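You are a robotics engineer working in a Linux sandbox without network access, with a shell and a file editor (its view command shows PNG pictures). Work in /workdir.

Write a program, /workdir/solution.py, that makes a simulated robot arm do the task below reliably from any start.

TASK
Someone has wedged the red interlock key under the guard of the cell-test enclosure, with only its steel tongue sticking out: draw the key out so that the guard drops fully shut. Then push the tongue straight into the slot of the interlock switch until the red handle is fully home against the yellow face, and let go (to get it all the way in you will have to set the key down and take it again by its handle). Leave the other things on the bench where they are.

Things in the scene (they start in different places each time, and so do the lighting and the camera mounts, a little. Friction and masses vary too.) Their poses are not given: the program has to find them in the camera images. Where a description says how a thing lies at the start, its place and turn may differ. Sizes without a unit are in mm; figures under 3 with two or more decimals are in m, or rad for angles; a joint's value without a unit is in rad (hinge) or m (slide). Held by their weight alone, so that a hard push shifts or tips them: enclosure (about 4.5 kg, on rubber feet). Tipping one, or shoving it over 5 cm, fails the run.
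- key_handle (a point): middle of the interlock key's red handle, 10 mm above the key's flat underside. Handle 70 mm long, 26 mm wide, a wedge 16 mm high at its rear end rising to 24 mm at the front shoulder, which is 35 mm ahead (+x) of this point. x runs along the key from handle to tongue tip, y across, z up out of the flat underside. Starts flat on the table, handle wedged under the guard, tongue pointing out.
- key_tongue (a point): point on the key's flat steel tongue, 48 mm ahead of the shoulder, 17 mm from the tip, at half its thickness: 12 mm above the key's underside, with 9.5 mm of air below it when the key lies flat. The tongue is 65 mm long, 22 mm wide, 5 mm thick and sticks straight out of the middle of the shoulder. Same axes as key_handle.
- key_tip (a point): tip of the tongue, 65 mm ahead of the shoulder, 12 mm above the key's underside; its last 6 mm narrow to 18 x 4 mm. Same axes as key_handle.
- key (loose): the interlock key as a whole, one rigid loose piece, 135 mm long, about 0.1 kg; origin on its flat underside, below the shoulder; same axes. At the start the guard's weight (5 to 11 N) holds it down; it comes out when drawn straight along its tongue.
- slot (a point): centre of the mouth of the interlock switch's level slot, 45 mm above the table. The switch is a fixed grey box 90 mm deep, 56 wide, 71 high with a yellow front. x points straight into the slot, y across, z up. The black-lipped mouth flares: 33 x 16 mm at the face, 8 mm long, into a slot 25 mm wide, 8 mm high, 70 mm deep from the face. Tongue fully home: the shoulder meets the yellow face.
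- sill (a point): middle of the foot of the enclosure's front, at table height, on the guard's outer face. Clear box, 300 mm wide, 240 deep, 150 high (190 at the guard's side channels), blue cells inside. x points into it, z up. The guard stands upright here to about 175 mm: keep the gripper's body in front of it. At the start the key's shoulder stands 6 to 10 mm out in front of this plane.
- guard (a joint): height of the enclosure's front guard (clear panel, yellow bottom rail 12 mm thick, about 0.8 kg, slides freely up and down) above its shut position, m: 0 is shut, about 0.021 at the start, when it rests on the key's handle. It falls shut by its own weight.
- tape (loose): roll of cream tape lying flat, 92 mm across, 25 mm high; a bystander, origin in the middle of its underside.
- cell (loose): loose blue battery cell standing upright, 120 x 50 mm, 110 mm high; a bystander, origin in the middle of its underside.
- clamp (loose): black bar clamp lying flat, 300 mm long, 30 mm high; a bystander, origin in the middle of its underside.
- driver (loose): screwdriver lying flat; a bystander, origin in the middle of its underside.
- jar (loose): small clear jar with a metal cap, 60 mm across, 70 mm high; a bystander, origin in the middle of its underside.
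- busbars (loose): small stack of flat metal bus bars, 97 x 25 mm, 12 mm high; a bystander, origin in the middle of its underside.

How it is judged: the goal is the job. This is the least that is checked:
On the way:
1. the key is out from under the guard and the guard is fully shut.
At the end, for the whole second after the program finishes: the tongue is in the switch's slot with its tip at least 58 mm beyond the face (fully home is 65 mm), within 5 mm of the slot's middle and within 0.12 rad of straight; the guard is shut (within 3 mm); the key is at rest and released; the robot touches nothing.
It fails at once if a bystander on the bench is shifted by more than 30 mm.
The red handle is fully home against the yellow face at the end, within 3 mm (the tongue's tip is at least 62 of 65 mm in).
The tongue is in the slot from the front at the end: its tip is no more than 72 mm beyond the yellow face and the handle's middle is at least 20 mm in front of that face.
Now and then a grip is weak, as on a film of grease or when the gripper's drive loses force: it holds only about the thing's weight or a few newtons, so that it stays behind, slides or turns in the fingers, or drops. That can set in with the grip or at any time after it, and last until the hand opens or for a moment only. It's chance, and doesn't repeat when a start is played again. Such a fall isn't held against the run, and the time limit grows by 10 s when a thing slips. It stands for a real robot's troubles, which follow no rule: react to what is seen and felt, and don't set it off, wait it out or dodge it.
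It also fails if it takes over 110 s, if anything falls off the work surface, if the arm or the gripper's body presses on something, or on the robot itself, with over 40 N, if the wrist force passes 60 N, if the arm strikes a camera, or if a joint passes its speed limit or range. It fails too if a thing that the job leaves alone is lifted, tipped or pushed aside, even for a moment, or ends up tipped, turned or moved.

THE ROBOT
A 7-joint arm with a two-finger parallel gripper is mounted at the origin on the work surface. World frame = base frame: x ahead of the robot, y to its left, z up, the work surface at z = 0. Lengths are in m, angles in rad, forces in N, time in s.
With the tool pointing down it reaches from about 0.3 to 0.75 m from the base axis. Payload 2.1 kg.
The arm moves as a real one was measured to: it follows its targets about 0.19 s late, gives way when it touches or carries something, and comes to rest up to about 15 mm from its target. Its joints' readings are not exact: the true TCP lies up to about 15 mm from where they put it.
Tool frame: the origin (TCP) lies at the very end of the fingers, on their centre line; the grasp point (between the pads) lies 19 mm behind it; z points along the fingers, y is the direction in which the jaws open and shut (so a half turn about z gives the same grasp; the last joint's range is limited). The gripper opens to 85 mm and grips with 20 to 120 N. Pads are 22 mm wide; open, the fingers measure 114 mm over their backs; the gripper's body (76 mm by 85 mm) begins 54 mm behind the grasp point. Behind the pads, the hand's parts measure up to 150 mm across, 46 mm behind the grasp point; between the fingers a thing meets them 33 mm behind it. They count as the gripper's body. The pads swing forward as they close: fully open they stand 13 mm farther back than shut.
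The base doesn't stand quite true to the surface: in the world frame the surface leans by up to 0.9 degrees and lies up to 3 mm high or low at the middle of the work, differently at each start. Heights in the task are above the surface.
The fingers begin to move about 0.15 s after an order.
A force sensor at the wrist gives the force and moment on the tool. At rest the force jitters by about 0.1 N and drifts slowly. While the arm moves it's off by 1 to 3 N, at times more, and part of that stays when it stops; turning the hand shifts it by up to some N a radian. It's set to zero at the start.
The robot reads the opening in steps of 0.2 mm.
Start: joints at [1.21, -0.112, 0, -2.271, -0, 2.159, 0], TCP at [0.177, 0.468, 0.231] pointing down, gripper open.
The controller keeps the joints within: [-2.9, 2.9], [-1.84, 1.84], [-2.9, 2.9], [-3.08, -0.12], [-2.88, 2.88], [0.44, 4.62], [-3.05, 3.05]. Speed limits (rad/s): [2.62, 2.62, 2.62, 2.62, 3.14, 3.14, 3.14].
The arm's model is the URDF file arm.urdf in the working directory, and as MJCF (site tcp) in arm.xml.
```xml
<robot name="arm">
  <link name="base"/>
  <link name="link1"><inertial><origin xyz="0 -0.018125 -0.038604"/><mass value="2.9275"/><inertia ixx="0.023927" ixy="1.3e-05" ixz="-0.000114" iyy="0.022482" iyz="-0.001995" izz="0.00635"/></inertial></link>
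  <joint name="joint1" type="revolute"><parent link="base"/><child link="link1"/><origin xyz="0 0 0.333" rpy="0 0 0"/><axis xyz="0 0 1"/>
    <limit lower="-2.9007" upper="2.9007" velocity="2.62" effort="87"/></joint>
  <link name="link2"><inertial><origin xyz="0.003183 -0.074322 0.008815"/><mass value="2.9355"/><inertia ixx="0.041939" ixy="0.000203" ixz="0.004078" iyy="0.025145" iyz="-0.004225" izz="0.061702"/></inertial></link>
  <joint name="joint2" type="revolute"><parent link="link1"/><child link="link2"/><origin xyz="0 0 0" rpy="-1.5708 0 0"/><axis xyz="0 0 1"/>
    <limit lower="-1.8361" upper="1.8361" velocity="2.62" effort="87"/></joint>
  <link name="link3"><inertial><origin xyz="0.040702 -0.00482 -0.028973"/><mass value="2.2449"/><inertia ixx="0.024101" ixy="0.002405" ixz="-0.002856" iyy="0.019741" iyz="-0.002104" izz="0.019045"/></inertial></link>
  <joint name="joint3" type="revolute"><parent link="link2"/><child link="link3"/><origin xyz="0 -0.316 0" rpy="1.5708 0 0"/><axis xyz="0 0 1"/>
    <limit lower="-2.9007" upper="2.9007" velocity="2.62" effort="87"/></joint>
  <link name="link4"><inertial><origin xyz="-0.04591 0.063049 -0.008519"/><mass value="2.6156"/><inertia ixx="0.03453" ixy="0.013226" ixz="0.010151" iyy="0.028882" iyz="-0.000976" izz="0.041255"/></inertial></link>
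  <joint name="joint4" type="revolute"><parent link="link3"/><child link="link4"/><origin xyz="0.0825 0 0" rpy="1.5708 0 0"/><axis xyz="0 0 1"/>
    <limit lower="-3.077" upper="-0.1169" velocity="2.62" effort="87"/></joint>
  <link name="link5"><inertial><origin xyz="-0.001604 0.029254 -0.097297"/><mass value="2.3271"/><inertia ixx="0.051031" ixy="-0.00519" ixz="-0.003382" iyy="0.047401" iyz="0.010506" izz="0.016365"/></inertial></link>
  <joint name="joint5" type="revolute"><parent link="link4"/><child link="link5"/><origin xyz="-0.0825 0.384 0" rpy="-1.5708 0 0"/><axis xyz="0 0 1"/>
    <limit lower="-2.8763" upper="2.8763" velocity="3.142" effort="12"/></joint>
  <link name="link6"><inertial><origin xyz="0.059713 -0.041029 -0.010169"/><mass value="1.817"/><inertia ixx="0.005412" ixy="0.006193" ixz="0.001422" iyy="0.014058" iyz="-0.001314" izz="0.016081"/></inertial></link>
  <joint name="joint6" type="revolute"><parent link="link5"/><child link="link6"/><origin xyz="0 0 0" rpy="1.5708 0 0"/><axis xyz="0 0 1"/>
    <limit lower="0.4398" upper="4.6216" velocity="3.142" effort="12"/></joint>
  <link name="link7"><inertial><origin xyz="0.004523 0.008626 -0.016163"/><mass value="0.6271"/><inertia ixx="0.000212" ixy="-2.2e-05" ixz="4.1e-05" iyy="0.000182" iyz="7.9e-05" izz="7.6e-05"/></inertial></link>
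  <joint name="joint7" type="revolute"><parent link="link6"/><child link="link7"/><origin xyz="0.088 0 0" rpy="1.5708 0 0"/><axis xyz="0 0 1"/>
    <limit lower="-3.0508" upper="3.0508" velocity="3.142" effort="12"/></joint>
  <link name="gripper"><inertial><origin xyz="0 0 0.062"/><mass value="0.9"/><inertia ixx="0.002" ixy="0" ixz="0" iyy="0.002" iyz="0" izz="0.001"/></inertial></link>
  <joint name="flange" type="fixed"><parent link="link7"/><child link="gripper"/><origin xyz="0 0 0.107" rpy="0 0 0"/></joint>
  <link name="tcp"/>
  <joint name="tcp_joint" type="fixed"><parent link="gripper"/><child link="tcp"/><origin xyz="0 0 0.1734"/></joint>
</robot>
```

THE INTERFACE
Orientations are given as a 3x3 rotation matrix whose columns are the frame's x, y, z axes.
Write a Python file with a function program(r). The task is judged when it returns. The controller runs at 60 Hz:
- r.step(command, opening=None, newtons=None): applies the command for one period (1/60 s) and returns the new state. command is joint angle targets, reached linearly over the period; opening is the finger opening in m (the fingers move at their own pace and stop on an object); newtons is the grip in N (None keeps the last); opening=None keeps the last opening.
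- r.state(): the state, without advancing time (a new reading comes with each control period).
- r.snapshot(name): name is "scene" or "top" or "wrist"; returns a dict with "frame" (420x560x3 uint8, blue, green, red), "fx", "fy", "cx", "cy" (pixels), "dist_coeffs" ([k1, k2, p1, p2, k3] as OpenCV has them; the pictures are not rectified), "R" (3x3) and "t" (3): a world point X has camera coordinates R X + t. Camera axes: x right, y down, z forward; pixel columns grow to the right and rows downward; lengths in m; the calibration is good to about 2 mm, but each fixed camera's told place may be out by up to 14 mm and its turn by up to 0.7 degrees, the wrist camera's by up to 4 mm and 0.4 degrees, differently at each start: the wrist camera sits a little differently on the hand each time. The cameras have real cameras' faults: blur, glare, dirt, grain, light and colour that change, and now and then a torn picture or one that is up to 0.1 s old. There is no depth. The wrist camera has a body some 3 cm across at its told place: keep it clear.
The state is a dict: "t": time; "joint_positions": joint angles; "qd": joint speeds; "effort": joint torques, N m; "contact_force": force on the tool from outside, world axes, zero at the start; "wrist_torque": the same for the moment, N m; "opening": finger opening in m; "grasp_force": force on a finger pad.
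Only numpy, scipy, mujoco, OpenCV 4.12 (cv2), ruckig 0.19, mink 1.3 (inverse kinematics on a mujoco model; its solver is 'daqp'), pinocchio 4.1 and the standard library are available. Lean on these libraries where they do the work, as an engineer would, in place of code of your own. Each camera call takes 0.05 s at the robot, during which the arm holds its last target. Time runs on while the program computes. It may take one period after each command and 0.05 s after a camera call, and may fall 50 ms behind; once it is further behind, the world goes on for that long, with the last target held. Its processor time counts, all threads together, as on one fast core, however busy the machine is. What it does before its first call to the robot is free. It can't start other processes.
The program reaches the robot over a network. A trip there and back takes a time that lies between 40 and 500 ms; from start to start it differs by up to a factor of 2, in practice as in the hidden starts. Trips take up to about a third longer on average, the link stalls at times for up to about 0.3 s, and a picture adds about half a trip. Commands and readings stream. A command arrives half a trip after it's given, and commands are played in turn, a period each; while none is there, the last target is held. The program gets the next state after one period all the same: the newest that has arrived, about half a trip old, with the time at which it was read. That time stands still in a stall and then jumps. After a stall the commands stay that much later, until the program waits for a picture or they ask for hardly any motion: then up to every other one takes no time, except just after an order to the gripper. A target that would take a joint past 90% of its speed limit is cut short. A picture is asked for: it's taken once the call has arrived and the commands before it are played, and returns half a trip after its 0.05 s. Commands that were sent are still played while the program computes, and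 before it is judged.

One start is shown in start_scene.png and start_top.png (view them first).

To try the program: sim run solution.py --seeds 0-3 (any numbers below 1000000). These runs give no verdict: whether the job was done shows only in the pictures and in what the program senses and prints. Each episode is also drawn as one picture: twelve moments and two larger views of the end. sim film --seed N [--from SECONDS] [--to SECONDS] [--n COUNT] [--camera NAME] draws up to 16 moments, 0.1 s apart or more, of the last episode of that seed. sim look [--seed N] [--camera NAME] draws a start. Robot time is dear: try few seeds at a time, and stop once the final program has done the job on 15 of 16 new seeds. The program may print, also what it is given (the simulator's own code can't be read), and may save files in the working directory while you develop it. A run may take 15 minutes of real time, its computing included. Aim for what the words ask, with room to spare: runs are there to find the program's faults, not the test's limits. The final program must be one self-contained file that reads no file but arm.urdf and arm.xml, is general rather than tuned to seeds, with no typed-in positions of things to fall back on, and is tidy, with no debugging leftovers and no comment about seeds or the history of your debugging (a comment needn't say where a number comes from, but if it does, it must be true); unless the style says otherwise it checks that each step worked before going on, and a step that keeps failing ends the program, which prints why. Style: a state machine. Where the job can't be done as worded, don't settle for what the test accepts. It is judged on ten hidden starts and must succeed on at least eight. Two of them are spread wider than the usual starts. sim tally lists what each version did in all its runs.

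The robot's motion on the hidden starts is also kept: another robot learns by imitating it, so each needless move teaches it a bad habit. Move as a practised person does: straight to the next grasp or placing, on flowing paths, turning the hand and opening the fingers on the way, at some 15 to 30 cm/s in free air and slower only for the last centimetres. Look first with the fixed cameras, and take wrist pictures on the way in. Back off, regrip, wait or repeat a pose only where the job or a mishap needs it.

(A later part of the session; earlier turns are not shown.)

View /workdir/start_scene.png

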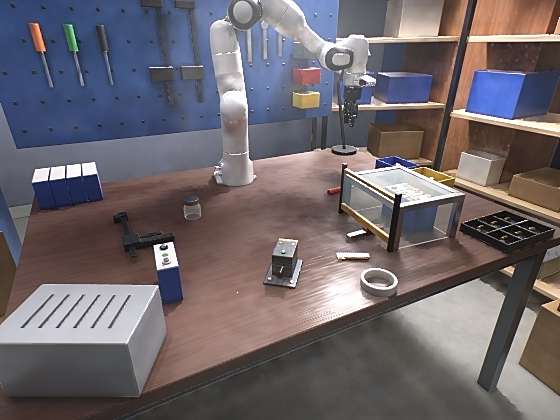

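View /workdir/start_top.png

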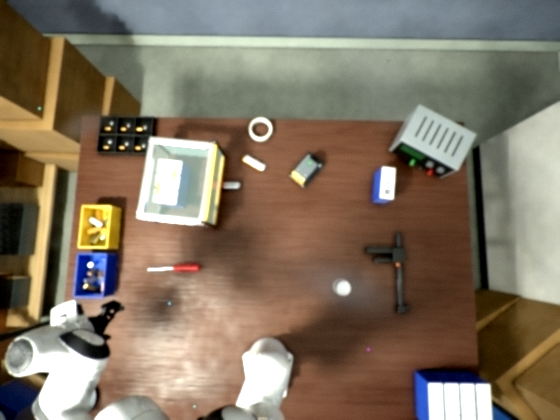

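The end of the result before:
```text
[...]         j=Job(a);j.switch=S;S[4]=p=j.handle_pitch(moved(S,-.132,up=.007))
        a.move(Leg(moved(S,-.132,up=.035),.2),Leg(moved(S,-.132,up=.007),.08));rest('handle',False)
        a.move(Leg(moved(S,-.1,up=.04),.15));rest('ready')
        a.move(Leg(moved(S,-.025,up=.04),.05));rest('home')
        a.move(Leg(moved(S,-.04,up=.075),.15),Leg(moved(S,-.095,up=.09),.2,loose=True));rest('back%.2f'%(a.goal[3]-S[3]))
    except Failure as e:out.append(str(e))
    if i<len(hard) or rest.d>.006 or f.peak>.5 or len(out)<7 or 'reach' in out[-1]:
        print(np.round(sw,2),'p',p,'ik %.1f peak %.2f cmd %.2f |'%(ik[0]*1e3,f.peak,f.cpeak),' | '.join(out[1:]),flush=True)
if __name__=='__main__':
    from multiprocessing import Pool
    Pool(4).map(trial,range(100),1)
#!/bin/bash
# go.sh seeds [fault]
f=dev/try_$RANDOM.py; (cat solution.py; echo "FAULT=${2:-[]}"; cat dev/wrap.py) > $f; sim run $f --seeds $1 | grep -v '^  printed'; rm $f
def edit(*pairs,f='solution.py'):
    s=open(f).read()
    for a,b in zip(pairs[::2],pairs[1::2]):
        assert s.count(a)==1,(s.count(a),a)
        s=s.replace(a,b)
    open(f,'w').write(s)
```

```bash
cd /workdir && sed -n 776,890p solution.py; sed -n 264,274p solution.py; cat dev/wrap.py; nproc
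```

```bash
cd /workdir && time OMP_NUM_THREADS=1 python dev/fake.py 2>&1 | cut -c1-330
```

```text

    def draw_key(self):
        """Draw the key out, carry on to the front of the switch and set it down there."""
        arm, start = self.arm, self.key
        drawn, legs = start, []
        if not self.guard_shut:
            drawn = self.clear_of_guard(start)
            pull = (drawn - start)[:3] / np.linalg.norm((drawn - start)[:3])
            legs = [Leg(self.hand_for(start + 0.75 * (drawn - start)), SLOW, force=DRAG * pull),
                    Leg(self.hand_for(drawn), SLOW)]
        place = self.staging_place()
        legs += [Leg(self.hand_for(pose), BRISK) for pose in self.carrying_route(drawn, place)]
        legs += [Leg(self.hand_for(moved(place, up=-0.002)), 0.1)]
        self.trail = [moved(start, *offset(start, place) / 2), start]

        def slipped():
            slack = arm.state["grasp_force"] < 0.1 * GRIP and enclosure_gap(moved(self.key, REAR), self.sill) < 0
            return self.lost_hold(TONGUE_WIDTH) or slack

        arm.load = KEY_WEIGHT
        if not arm.move(*legs, abort=slipped):
            self.key_guesses = [moved(self.key, up=start[Z] - self.key[Z]), *self.trail]
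            return self.report("the tongue slipped out of the fingers", self.recover)
        arm.let_go(0.036, wait=0.05)
        self.key = place
        if not self.check_guard():
            self.key_guesses = [start, place, self.trail[0]]
            return self.report("the guard is still open", self.find_key)
        return self.find_key

    def take_handle(self):
        hand = moved(self.key, HANDLE_GRASP, up=0.007)
        hand[PITCH] = self.handle_pitch(hand)
        if not self.take(hand, HANDLE_WIDTH):
            return self.report("the fingers missed the handle", self.recover)
        return self.line_up

    def line_up(self):
        """Bring the tip before the slot and see how the key sits in the hand."""
        arm = self.arm
        ready = moved(self.switch, -TIP - 0.010, up=SLOT_LIFT)
        legs = [Leg(self.hand_for(ready), 0.15)]
        if self.clutter.gap(footprint(np.linspace(self.key, ready, 4), (REAR, TIP - 0.01, 0.025))).min() < 0.005:
            legs.insert(0, Leg(moved(arm.goal, up=max(ready[Z] - self.key[Z], 0)), 0.15))
        arm.load = KEY_WEIGHT
        arm.move(*legs, abort=lambda: self.lost_hold(HANDLE_WIDTH))
        for _ in range(2):  # a picture may be torn
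            view = arm.holds(HANDLE_WIDTH) and arm.glance()
            if self.lost_hold(HANDLE_WIDTH):
                return self.dropped("the handle slipped out of the fingers")
            key, _ = view.find(HELD_KEY, self.key, (0.015, 0.006), 0, 0.011)
            key, match = view.fit(HELD_KEY, key, (0.005, 0.005, 0.005, 0.03, 0.05))
            tip_drop = self.key[Z] - key[Z] + TIP * np.sin(key[PITCH])
            print("line_up", offset(self.key, key).round(4), key[PITCH].round(3), round(tip_drop, 4), round(match, 2))
            if match > 0.6:
                break
        if match < 0.4 or abs(tip_drop) > 0.0065:
            return self.report("the key has turned in the fingers", self.put_down)
        level = moved(view.at_height(HELD_KEY, key, self.key[Z]), pitch=0)
        self.key, _ = view.fit(HELD_KEY, level, (0.005, 0.005, 0, 0.03, 0))
        self.grasp = offset(self.key, arm.pose)
        return self.push_in

    def push_in(self):
        """Push the key along the slot until the shoulder stops it."""
        arm = self.arm
        along = heading(self.switch)
        home = self.hand_for(moved(self.switch, up=SLOT_LIFT))
        tare = np.array(arm.state["contact_force"])

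        def short():
            return offset(arm.pose, home)[X]

        def stopped():
            return (tare - arm.state["contact_force"]) @ along > 10 or not arm.holds(HANDLE_WIDTH)

        legs = [Leg(moved(home, 0.004), CREEP, force=1.5 * along)]
        if short() > TIP:
            legs.insert(0, Leg(moved(home, -TIP - 0.003), CREEP))
        arm.move(*legs, abort=stopped)
        if short() > TIP - 0.012 and arm.holds(HANDLE_WIDTH):
            return self.report("the tip missed the slot", self.put_down)
        for push in (4, 10, 16):
            arm.hold(arm.delay + 0.2, force=push * along)
            print("push", push, round(short(), 4), ((tare - arm.state["contact_force"]) @ along).round(1), offset(home, arm.pose).round(4))
            if short() < 0.0015 or not arm.holds(HANDLE_WIDTH):
                break
        return self.release

    def release(self):
        """Let go and draw back to where the wrist camera looks down on the switch's face."""
        arm = self.arm
        arm.relax()
        arm.let_go(0.05, wait=0.35)
        arm.move(Leg(moved(arm.goal, -0.015, up=0.035), 0.15),
                 Leg(moved(self.switch, -0.095, -0.005, 0.09, pitch=arm.goal[PITCH]), BRISK, 0.065, loose=True))
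        return self.inspect

    def inspect(self):
        """Measure the gap between the handle and the switch's face."""
        for _ in range(2):  # a picture may be torn
            view = self.arm.glance()
            switch, match = view.fit(STRIP, self.switch, (0.003, 0.003, 0.003, 0.01, 0))
            if match > 0.8:
                self.switch = view.at_height(STRIP, switch, self.switch[Z])
            seated, screens = moved(self.switch, up=SLOT_LIFT), [(SWITCH, self.switch)]
            key, _ = view.best(HANDLE, moved(seated, -0.03), (0.036, 0.004), 0.001, (-0.04, 0, 0.04), 2, 2,
                               lifts=(0, -SLOT_LIFT), screens=screens)
            key, match = view.fit(HANDLE, key, (0.005, 0.005, 0.002, 0.05, 0.04), screens)
            ahead, _, up, _ = offset(seated, key)
            print("inspect", offset(seated, key).round(4), key[PITCH].round(3), round(match, 2))
            if match > 0.55:
                break
        self.key = moved(key, pitch=0)
        if match <= 0.55 or up < -SLOT_LIFT / 2:
        """The best pose, and its score, on a grid of reach (ahead, left) about centre.

        Lifts move the shape along its sight line, which changes little but its size.
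        """
        ahead, left = (step * np.arange(-round(r / step), round(r / step) + 1) for r in reach)
        plane = np.stack(np.meshgrid(ahead, left, 0), -1).reshape(-1, 3) @ rotation(moved(centre, pitch=0)).T
        sight = centre[:3] + rotation(centre) @ shape.middle - self.eye
        shifts = np.vstack([plane + lift * sight / sight[Z] for lift in lifts])
        scores = np.array([self.scores(shape, moved(centre, turn=t), shifts, density, gap, screens) for t in turns])
        i, j = np.unravel_index(scores.argmax(), scores.shape)
        return moved(centre, turn=turns[i]) + (*shifts[j], 0, 0), scores[i, j]


import pickle as _pk, time as _tm
_program = program
class _Rec:
    def __init__(s, r): s.r=r; s.log=[]; s.shots=[]; s.ev=[]; s.n=Counter(); s.until=s.mask=0
    def state(s):
        x=s.r.state(); s.ev.append(('state',x)); return x
    def step(s,c,o=None,n=None):
        # injected fault: the fingers slacken for a while, the reading is kept plausible
        s.n[s.name]+=1; slack=False
        for name,t0,dur,op in FAULT:
            if s.name==name and s.job.visits[name]==1 and s.n[name]==int(t0*60): s.until=len(s.log)+dur*60; s.op=op; s.held=s.log[-1][2]['opening']; print('FAULT',end=' ')
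        if o: s.until=0
        if len(s.log)<s.until: o=s.op; s.mask=len(s.log)+50
        x=s.r.step(c,o,n)
        if len(s.log)<s.mask and s.job.arm.opening==0 and x['opening']>s.held: x=dict(x,opening=s.held)
        s.log.append((np.array(c),o,x,s.job.arm.goal.copy(),s.name)); s.ev.append(('step',x)); return x
    def snapshot(s,n):
        c=s.r.snapshot(n); s.shots.append((n,c,s.name,len(s.log))); s.ev.append(('shot',c)); return c
def program(r):
    R=_Rec(r); R.name=''
    oi=Job.__init__
    def init(j,a): oi(j,a); R.job=j
    Job.__init__=init
    import functools
    for nm in 'survey_bench find_switch find_key take_tongue draw_key take_handle line_up push_in release inspect retake_handle put_down recover'.split():
        def mk(f,nm):
            @functools.wraps(f)
            def g(j):
                R.name=nm; print('[%.1f %s]'%(j.arm.state['t'],nm),end=' '); return f(j)
            return g
        setattr(Job,nm,mk(getattr(Job,nm),nm))
    np.set_printoptions(suppress=True,linewidth=200)
    try: _program(R)
    finally:
        f='data/run_%d.pkl'%(_tm.time_ns()//1000000%100000000); print(f); _pk.dump((R.log,R.shots,R.ev),open(f,'wb'))
4
```

```text
[ 0.7  -0.33 -0.3 ] p 0.0 ik 0.0 peak 0.31 cmd 0.38 | down 6.3s e0 d3 r-0.00 q3 0.6 | look-0.00 1.0s e1 d3 r-0.00 q3 0.6 | handle 1.1s e1 d1 r0.00 q3 0.6 | ready 0.7s e1 d1 r-0.00 q3 0.6 | home 1.7s e1 d1 r-0.00 q3 0.6 | back-0.00 1.1s e1 d2 r-0.00 q3 0.7
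[ 0.41 -0.08 -0.15] p 0.24 ik 0.1 peak 0.73 cmd 2.34 | down 6.0s e1 d3 r0.00 q3 1.0 | look-0.00 1.8s e1 d6 r0.00 q3 1.6 | handle 1.3s e0 d2 r-0.00 q3 1.4 | ready 0.7s e1 d3 r0.00 q3 1.5 | home 1.7s e0 d2 r0.00 q3 1.5 | back0.00 1.2s e1 d4 r0.00 q3 1.7
[ 0.44 -0.25 -0.19] p 0 ik 0.0 peak 0.43 cmd 0.75 | down 5.7s e0 d2 r0.00 q3 0.8 | look-0.01 1.1s e1 d3 r0.00 q3 1.5 | handle 1.8s e1 d2 r0.00 q3 1.4 | ready 0.7s e2 d4 r-0.00 q3 1.4 | home 1.7s e1 d2 r0.00 q3 1.4 | back0.00 1.1s e1 d4 r0.00 q3 1.6
[ 0.43 -0.15 -0.2 ] p 0.24 ik 99.2 peak 6.48 cmd 81.76 | down 5.9s e2 d2 r0.00 q3 0.9 | look-0.27 1.2s e1 d5 r-0.07 q3 0.6 | handle 2.6s e350 d397 r-0.00 q3 -1.7 | ready 0.8s e18 d374 r0.00 q3 -1.6 | home 1.7s e10 d12 r0.00 q3 -1.5 | back0.00 1.1s e5 d10 r0.00 q3 -1.4
[ 0.45 -0.33 -0.1 ] p 0.0 ik 0.0 peak 0.28 cmd 0.56 | down 6.8s e1 d2 r0.00 q3 1.1 | look-0.02 1.0s e2 d3 r-0.00 q3 1.4 | handle 1.2s e1 d2 r0.00 q3 1.4 | ready 0.7s e2 d4 r-0.00 q3 1.4 | home 1.7s e1 d2 r0.00 q3 1.4 | back-0.01 1.1s e2 d3 r-0.00 q3 1.5
[ 0.4  -0.11 -0.13] p 0.24 ik 0.0 peak 0.45 cmd 0.87 | down 6.6s e1 d2 r0.00 q3 1.2 | look-0.00 1.6s e1 d4 r0.00 q3 1.6 | handle 1.3s e2 d2 r-0.00 q3 1.4 | ready 0.7s e1 d2 r0.00 q3 1.5 | home 1.7s e0 d2 r0.00 q3 1.5 | back0.00 1.2s e1 d4 r0.00 q3 1.7
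[ 0.45 -0.17 -0.06] p 0 ik 0.1 peak 0.56 cmd 1.37 | down 5.6s e1 d2 r0.00 q3 1.0 | look0.00 1.1s e1 d5 r0.00 q3 1.6 | handle 2.2s e1 d3 r-0.00 q3 1.4 | ready 0.9s e1 d4 r0.00 q3 1.5 | home 1.7s e0 d2 r0.00 q3 1.5 | back0.00 1.2s e1 d4 r0.00 q3 1.7
[ 0.42 -0.25 -0.11] p 0 ik 0.0 peak 0.43 cmd 0.76 | down 6.6s e1 d2 r0.00 q3 1.0 | look0.00 1.0s e1 d3 r0.00 q3 1.5 | handle 2.0s e1 d2 r0.00 q3 1.4 | ready 0.8s e1 d4 r0.00 q3 1.5 | home 1.7s e1 d2 r0.00 q3 1.4 | back0.00 1.2s e1 d4 r0.00 q3 1.6
[ 0.62 -0.3   0.  ] p 0.0 ik 0.0 peak 0.41 cmd 0.47 | down 6.0s e1 d2 r-0.00 q3 1.1 | look-0.02 1.0s e2 d3 r-0.00 q3 1.2 | handle 1.1s e1 d1 r0.00 q3 1.2 | ready 0.7s e2 d2 r-0.00 q3 1.2 | home 1.7s e1 d2 r0.00 q3 1.2 | back-0.01 1.1s e2 d2 r-0.00 q3 1.3
[ 0.69 -0.32 -0.04] p -0.16 ik 0.0 peak 0.34 cmd 0.37 | down 6.1s e1 d3 r-0.02 q3 1.4 | look-0.00 1.0s e1 d2 r-0.00 q3 1.5 | handle 1.2s e2 d3 r0.00 q3 1.4 | ready 0.7s e2 d2 r-0.00 q3 1.5 | home 1.7s e2 d2 r-0.00 q3 1.5 | back-0.00 1.1s e2 d3 r-0.00 q3 1.5
[ 0.55 -0.2  -0.9 ] p 0.0 ik 0.0 peak 0.28 cmd 0.33 | down 5.4s e1 d3 r-0.00 q3 -0.0 | look0.00 1.0s e2 d3 r0.00 q3 -0.0 | handle 1.1s e2 d2 r-0.00 q3 -0.0 | ready 0.7s e1 d1 r0.00 q3 -0.0 | home 1.7s e1 d2 r0.00 q3 -0.0 | back-0.00 1.1s e1 d2 r0.00 q3 -0.0
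[ 0.4  -0.18 -0.21] p 0.08 ik 0.1 peak 0.46 cmd 1.48 | down 6.2s e1 d3 r0.00 q3 1.1 | look0.00 1.6s e1 d5 r0.00 q3 1.6 | handle 1.7s e0 d3 r-0.00 q3 1.5 | ready 0.9s e0 d3 r0.00 q3 1.6 | home 2.1s e0 d1 r0.00 q3 1.5 | back0.00 1.2s e1 d4 r0.00 q3 1.7
[ 0.41 -0.2  -0.34] p 0.24 ik 4.1 peak 3.15 cmd 11.19 | down 5.2s e1 d2 r0.00 q3 0.8 | look-0.25 1.1s e1 d3 r-0.06 q3 0.6 | handle 4.6s e1 d4 r-0.00 q3 -1.7 | ready 0.9s e1 d5 r0.00 q3 -1.6 | home 1.7s e1 d1 r0.00 q3 -1.6 | back0.00 1.1s e1 d4 r0.00 q3 -1.5
[ 0.43 -0.27 -0.42] p 0.0 ik 4.3 peak 2.33 cmd 66.19 | down 6.1s e1 d3 r-0.00 q3 0.5 | look-0.20 1.1s e1 d3 r-0.05 q3 0.7 | handle 2.4s e2 d24 r-0.00 q3 1.4 | ready 0.7s e1 d4 r-0.00 q3 1.4 | home 1.7s e1 d2 r0.00 q3 1.4 | back0.00 1.1s e2 d4 r0.00 q3 1.6
[ 0.63 -0.34 -0.01] p 0 ik 0.0 peak 0.29 cmd 0.29 | the hand can't reach the pose [ 0.57  -0.344  0.02  -0.013  0.08 ]
[ 0.41 -0.19 -0.44] p 0.0 ik 4.2 peak 2.75 cmd 3.47 | down 6.1s e1 d2 r-0.01 q3 0.3 | look-0.12 1.0s e1 d2 r-0.03 q3 0.2 | handle 1.2s e0 d1 r-0.03 q3 -0.1 | ready 0.7s e1 d1 r-0.04 q3 -0.2 | home 2.1s e0 d3 r-0.01 q3 0.6 | back-0.00 2.0s e0 d4 r0.00 q3 -0.7
[ 0.69 -0.33 -0.05] p 0 ik 0.0 peak 0.33 cmd 0.33 | the hand can't reach the pose [ 0.634 -0.325  0.02  -0.054  0.08 ]
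[ 0.4  -0.21 -0.38] p 0.24 ik 130.7 peak 6.36 cmd 81.76 | down 6.3s e1 d3 r0.00 q3 0.8 | look-0.23 1.1s e1 d3 r-0.06 q3 0.5 | handle 2.6s e330 d358 r-0.00 q3 -1.7 | ready 0.8s e18 d381 r0.00 q3 -1.6 | home 1.7s e9 d11 r0.00 q3 -1.5 | back0.00 1.1s e6 d9 r0.00 q3 -1.4
[ 0.46 -0.14 -0.22] p 0.24 ik 56.9 peak 6.97 cmd 81.76 | down 5.6s e1 d2 r-0.01 q3 0.4 | look-0.17 1.0s e1 d3 r-0.04 q3 0.4 | handle 2.0s e1 d129 r0.00 q3 1.2 | ready 0.7s e1 d2 r-0.00 q3 1.2 | home 1.7s e1 d2 r0.00 q3 1.2 | back0.00 1.1s e1 d3 r0.00 q3 1.6
[ 0.48 -0.08 -0.13] p 0.16 ik 6.1 peak 3.62 cmd 12.67 | down 5.9s e1 d2 r-0.01 q3 0.3 | look-0.13 1.0s e1 d2 r-0.03 q3 0.4 | handle 2.4s e0 d6 r0.00 q3 1.3 | ready 0.7s e1 d2 r-0.00 q3 1.3 | home 1.7s e1 d2 r0.00 q3 1.3 | back0.00 1.1s e1 d4 r0.00 q3 1.6
[ 0.47 -0.11 -0.19] p 0.0 ik 2.9 peak 2.24 cmd 64.53 | down 5.2s e1 d2 r-0.01 q3 0.4 | look-0.14 1.0s e1 d2 r-0.03 q3 0.4 | handle 2.8s e0 d3 r-0.03 q3 0.3 | ready 0.7s e1 d1 r-0.07 q3 0.1 | home 1.7s e1 d1 r-0.03 q3 0.4 | back0.00 2.1s e1 d25 r0.00 q3 1.7

real	1m38.524s
user	6m10.066s
sys	0m0.669s
```

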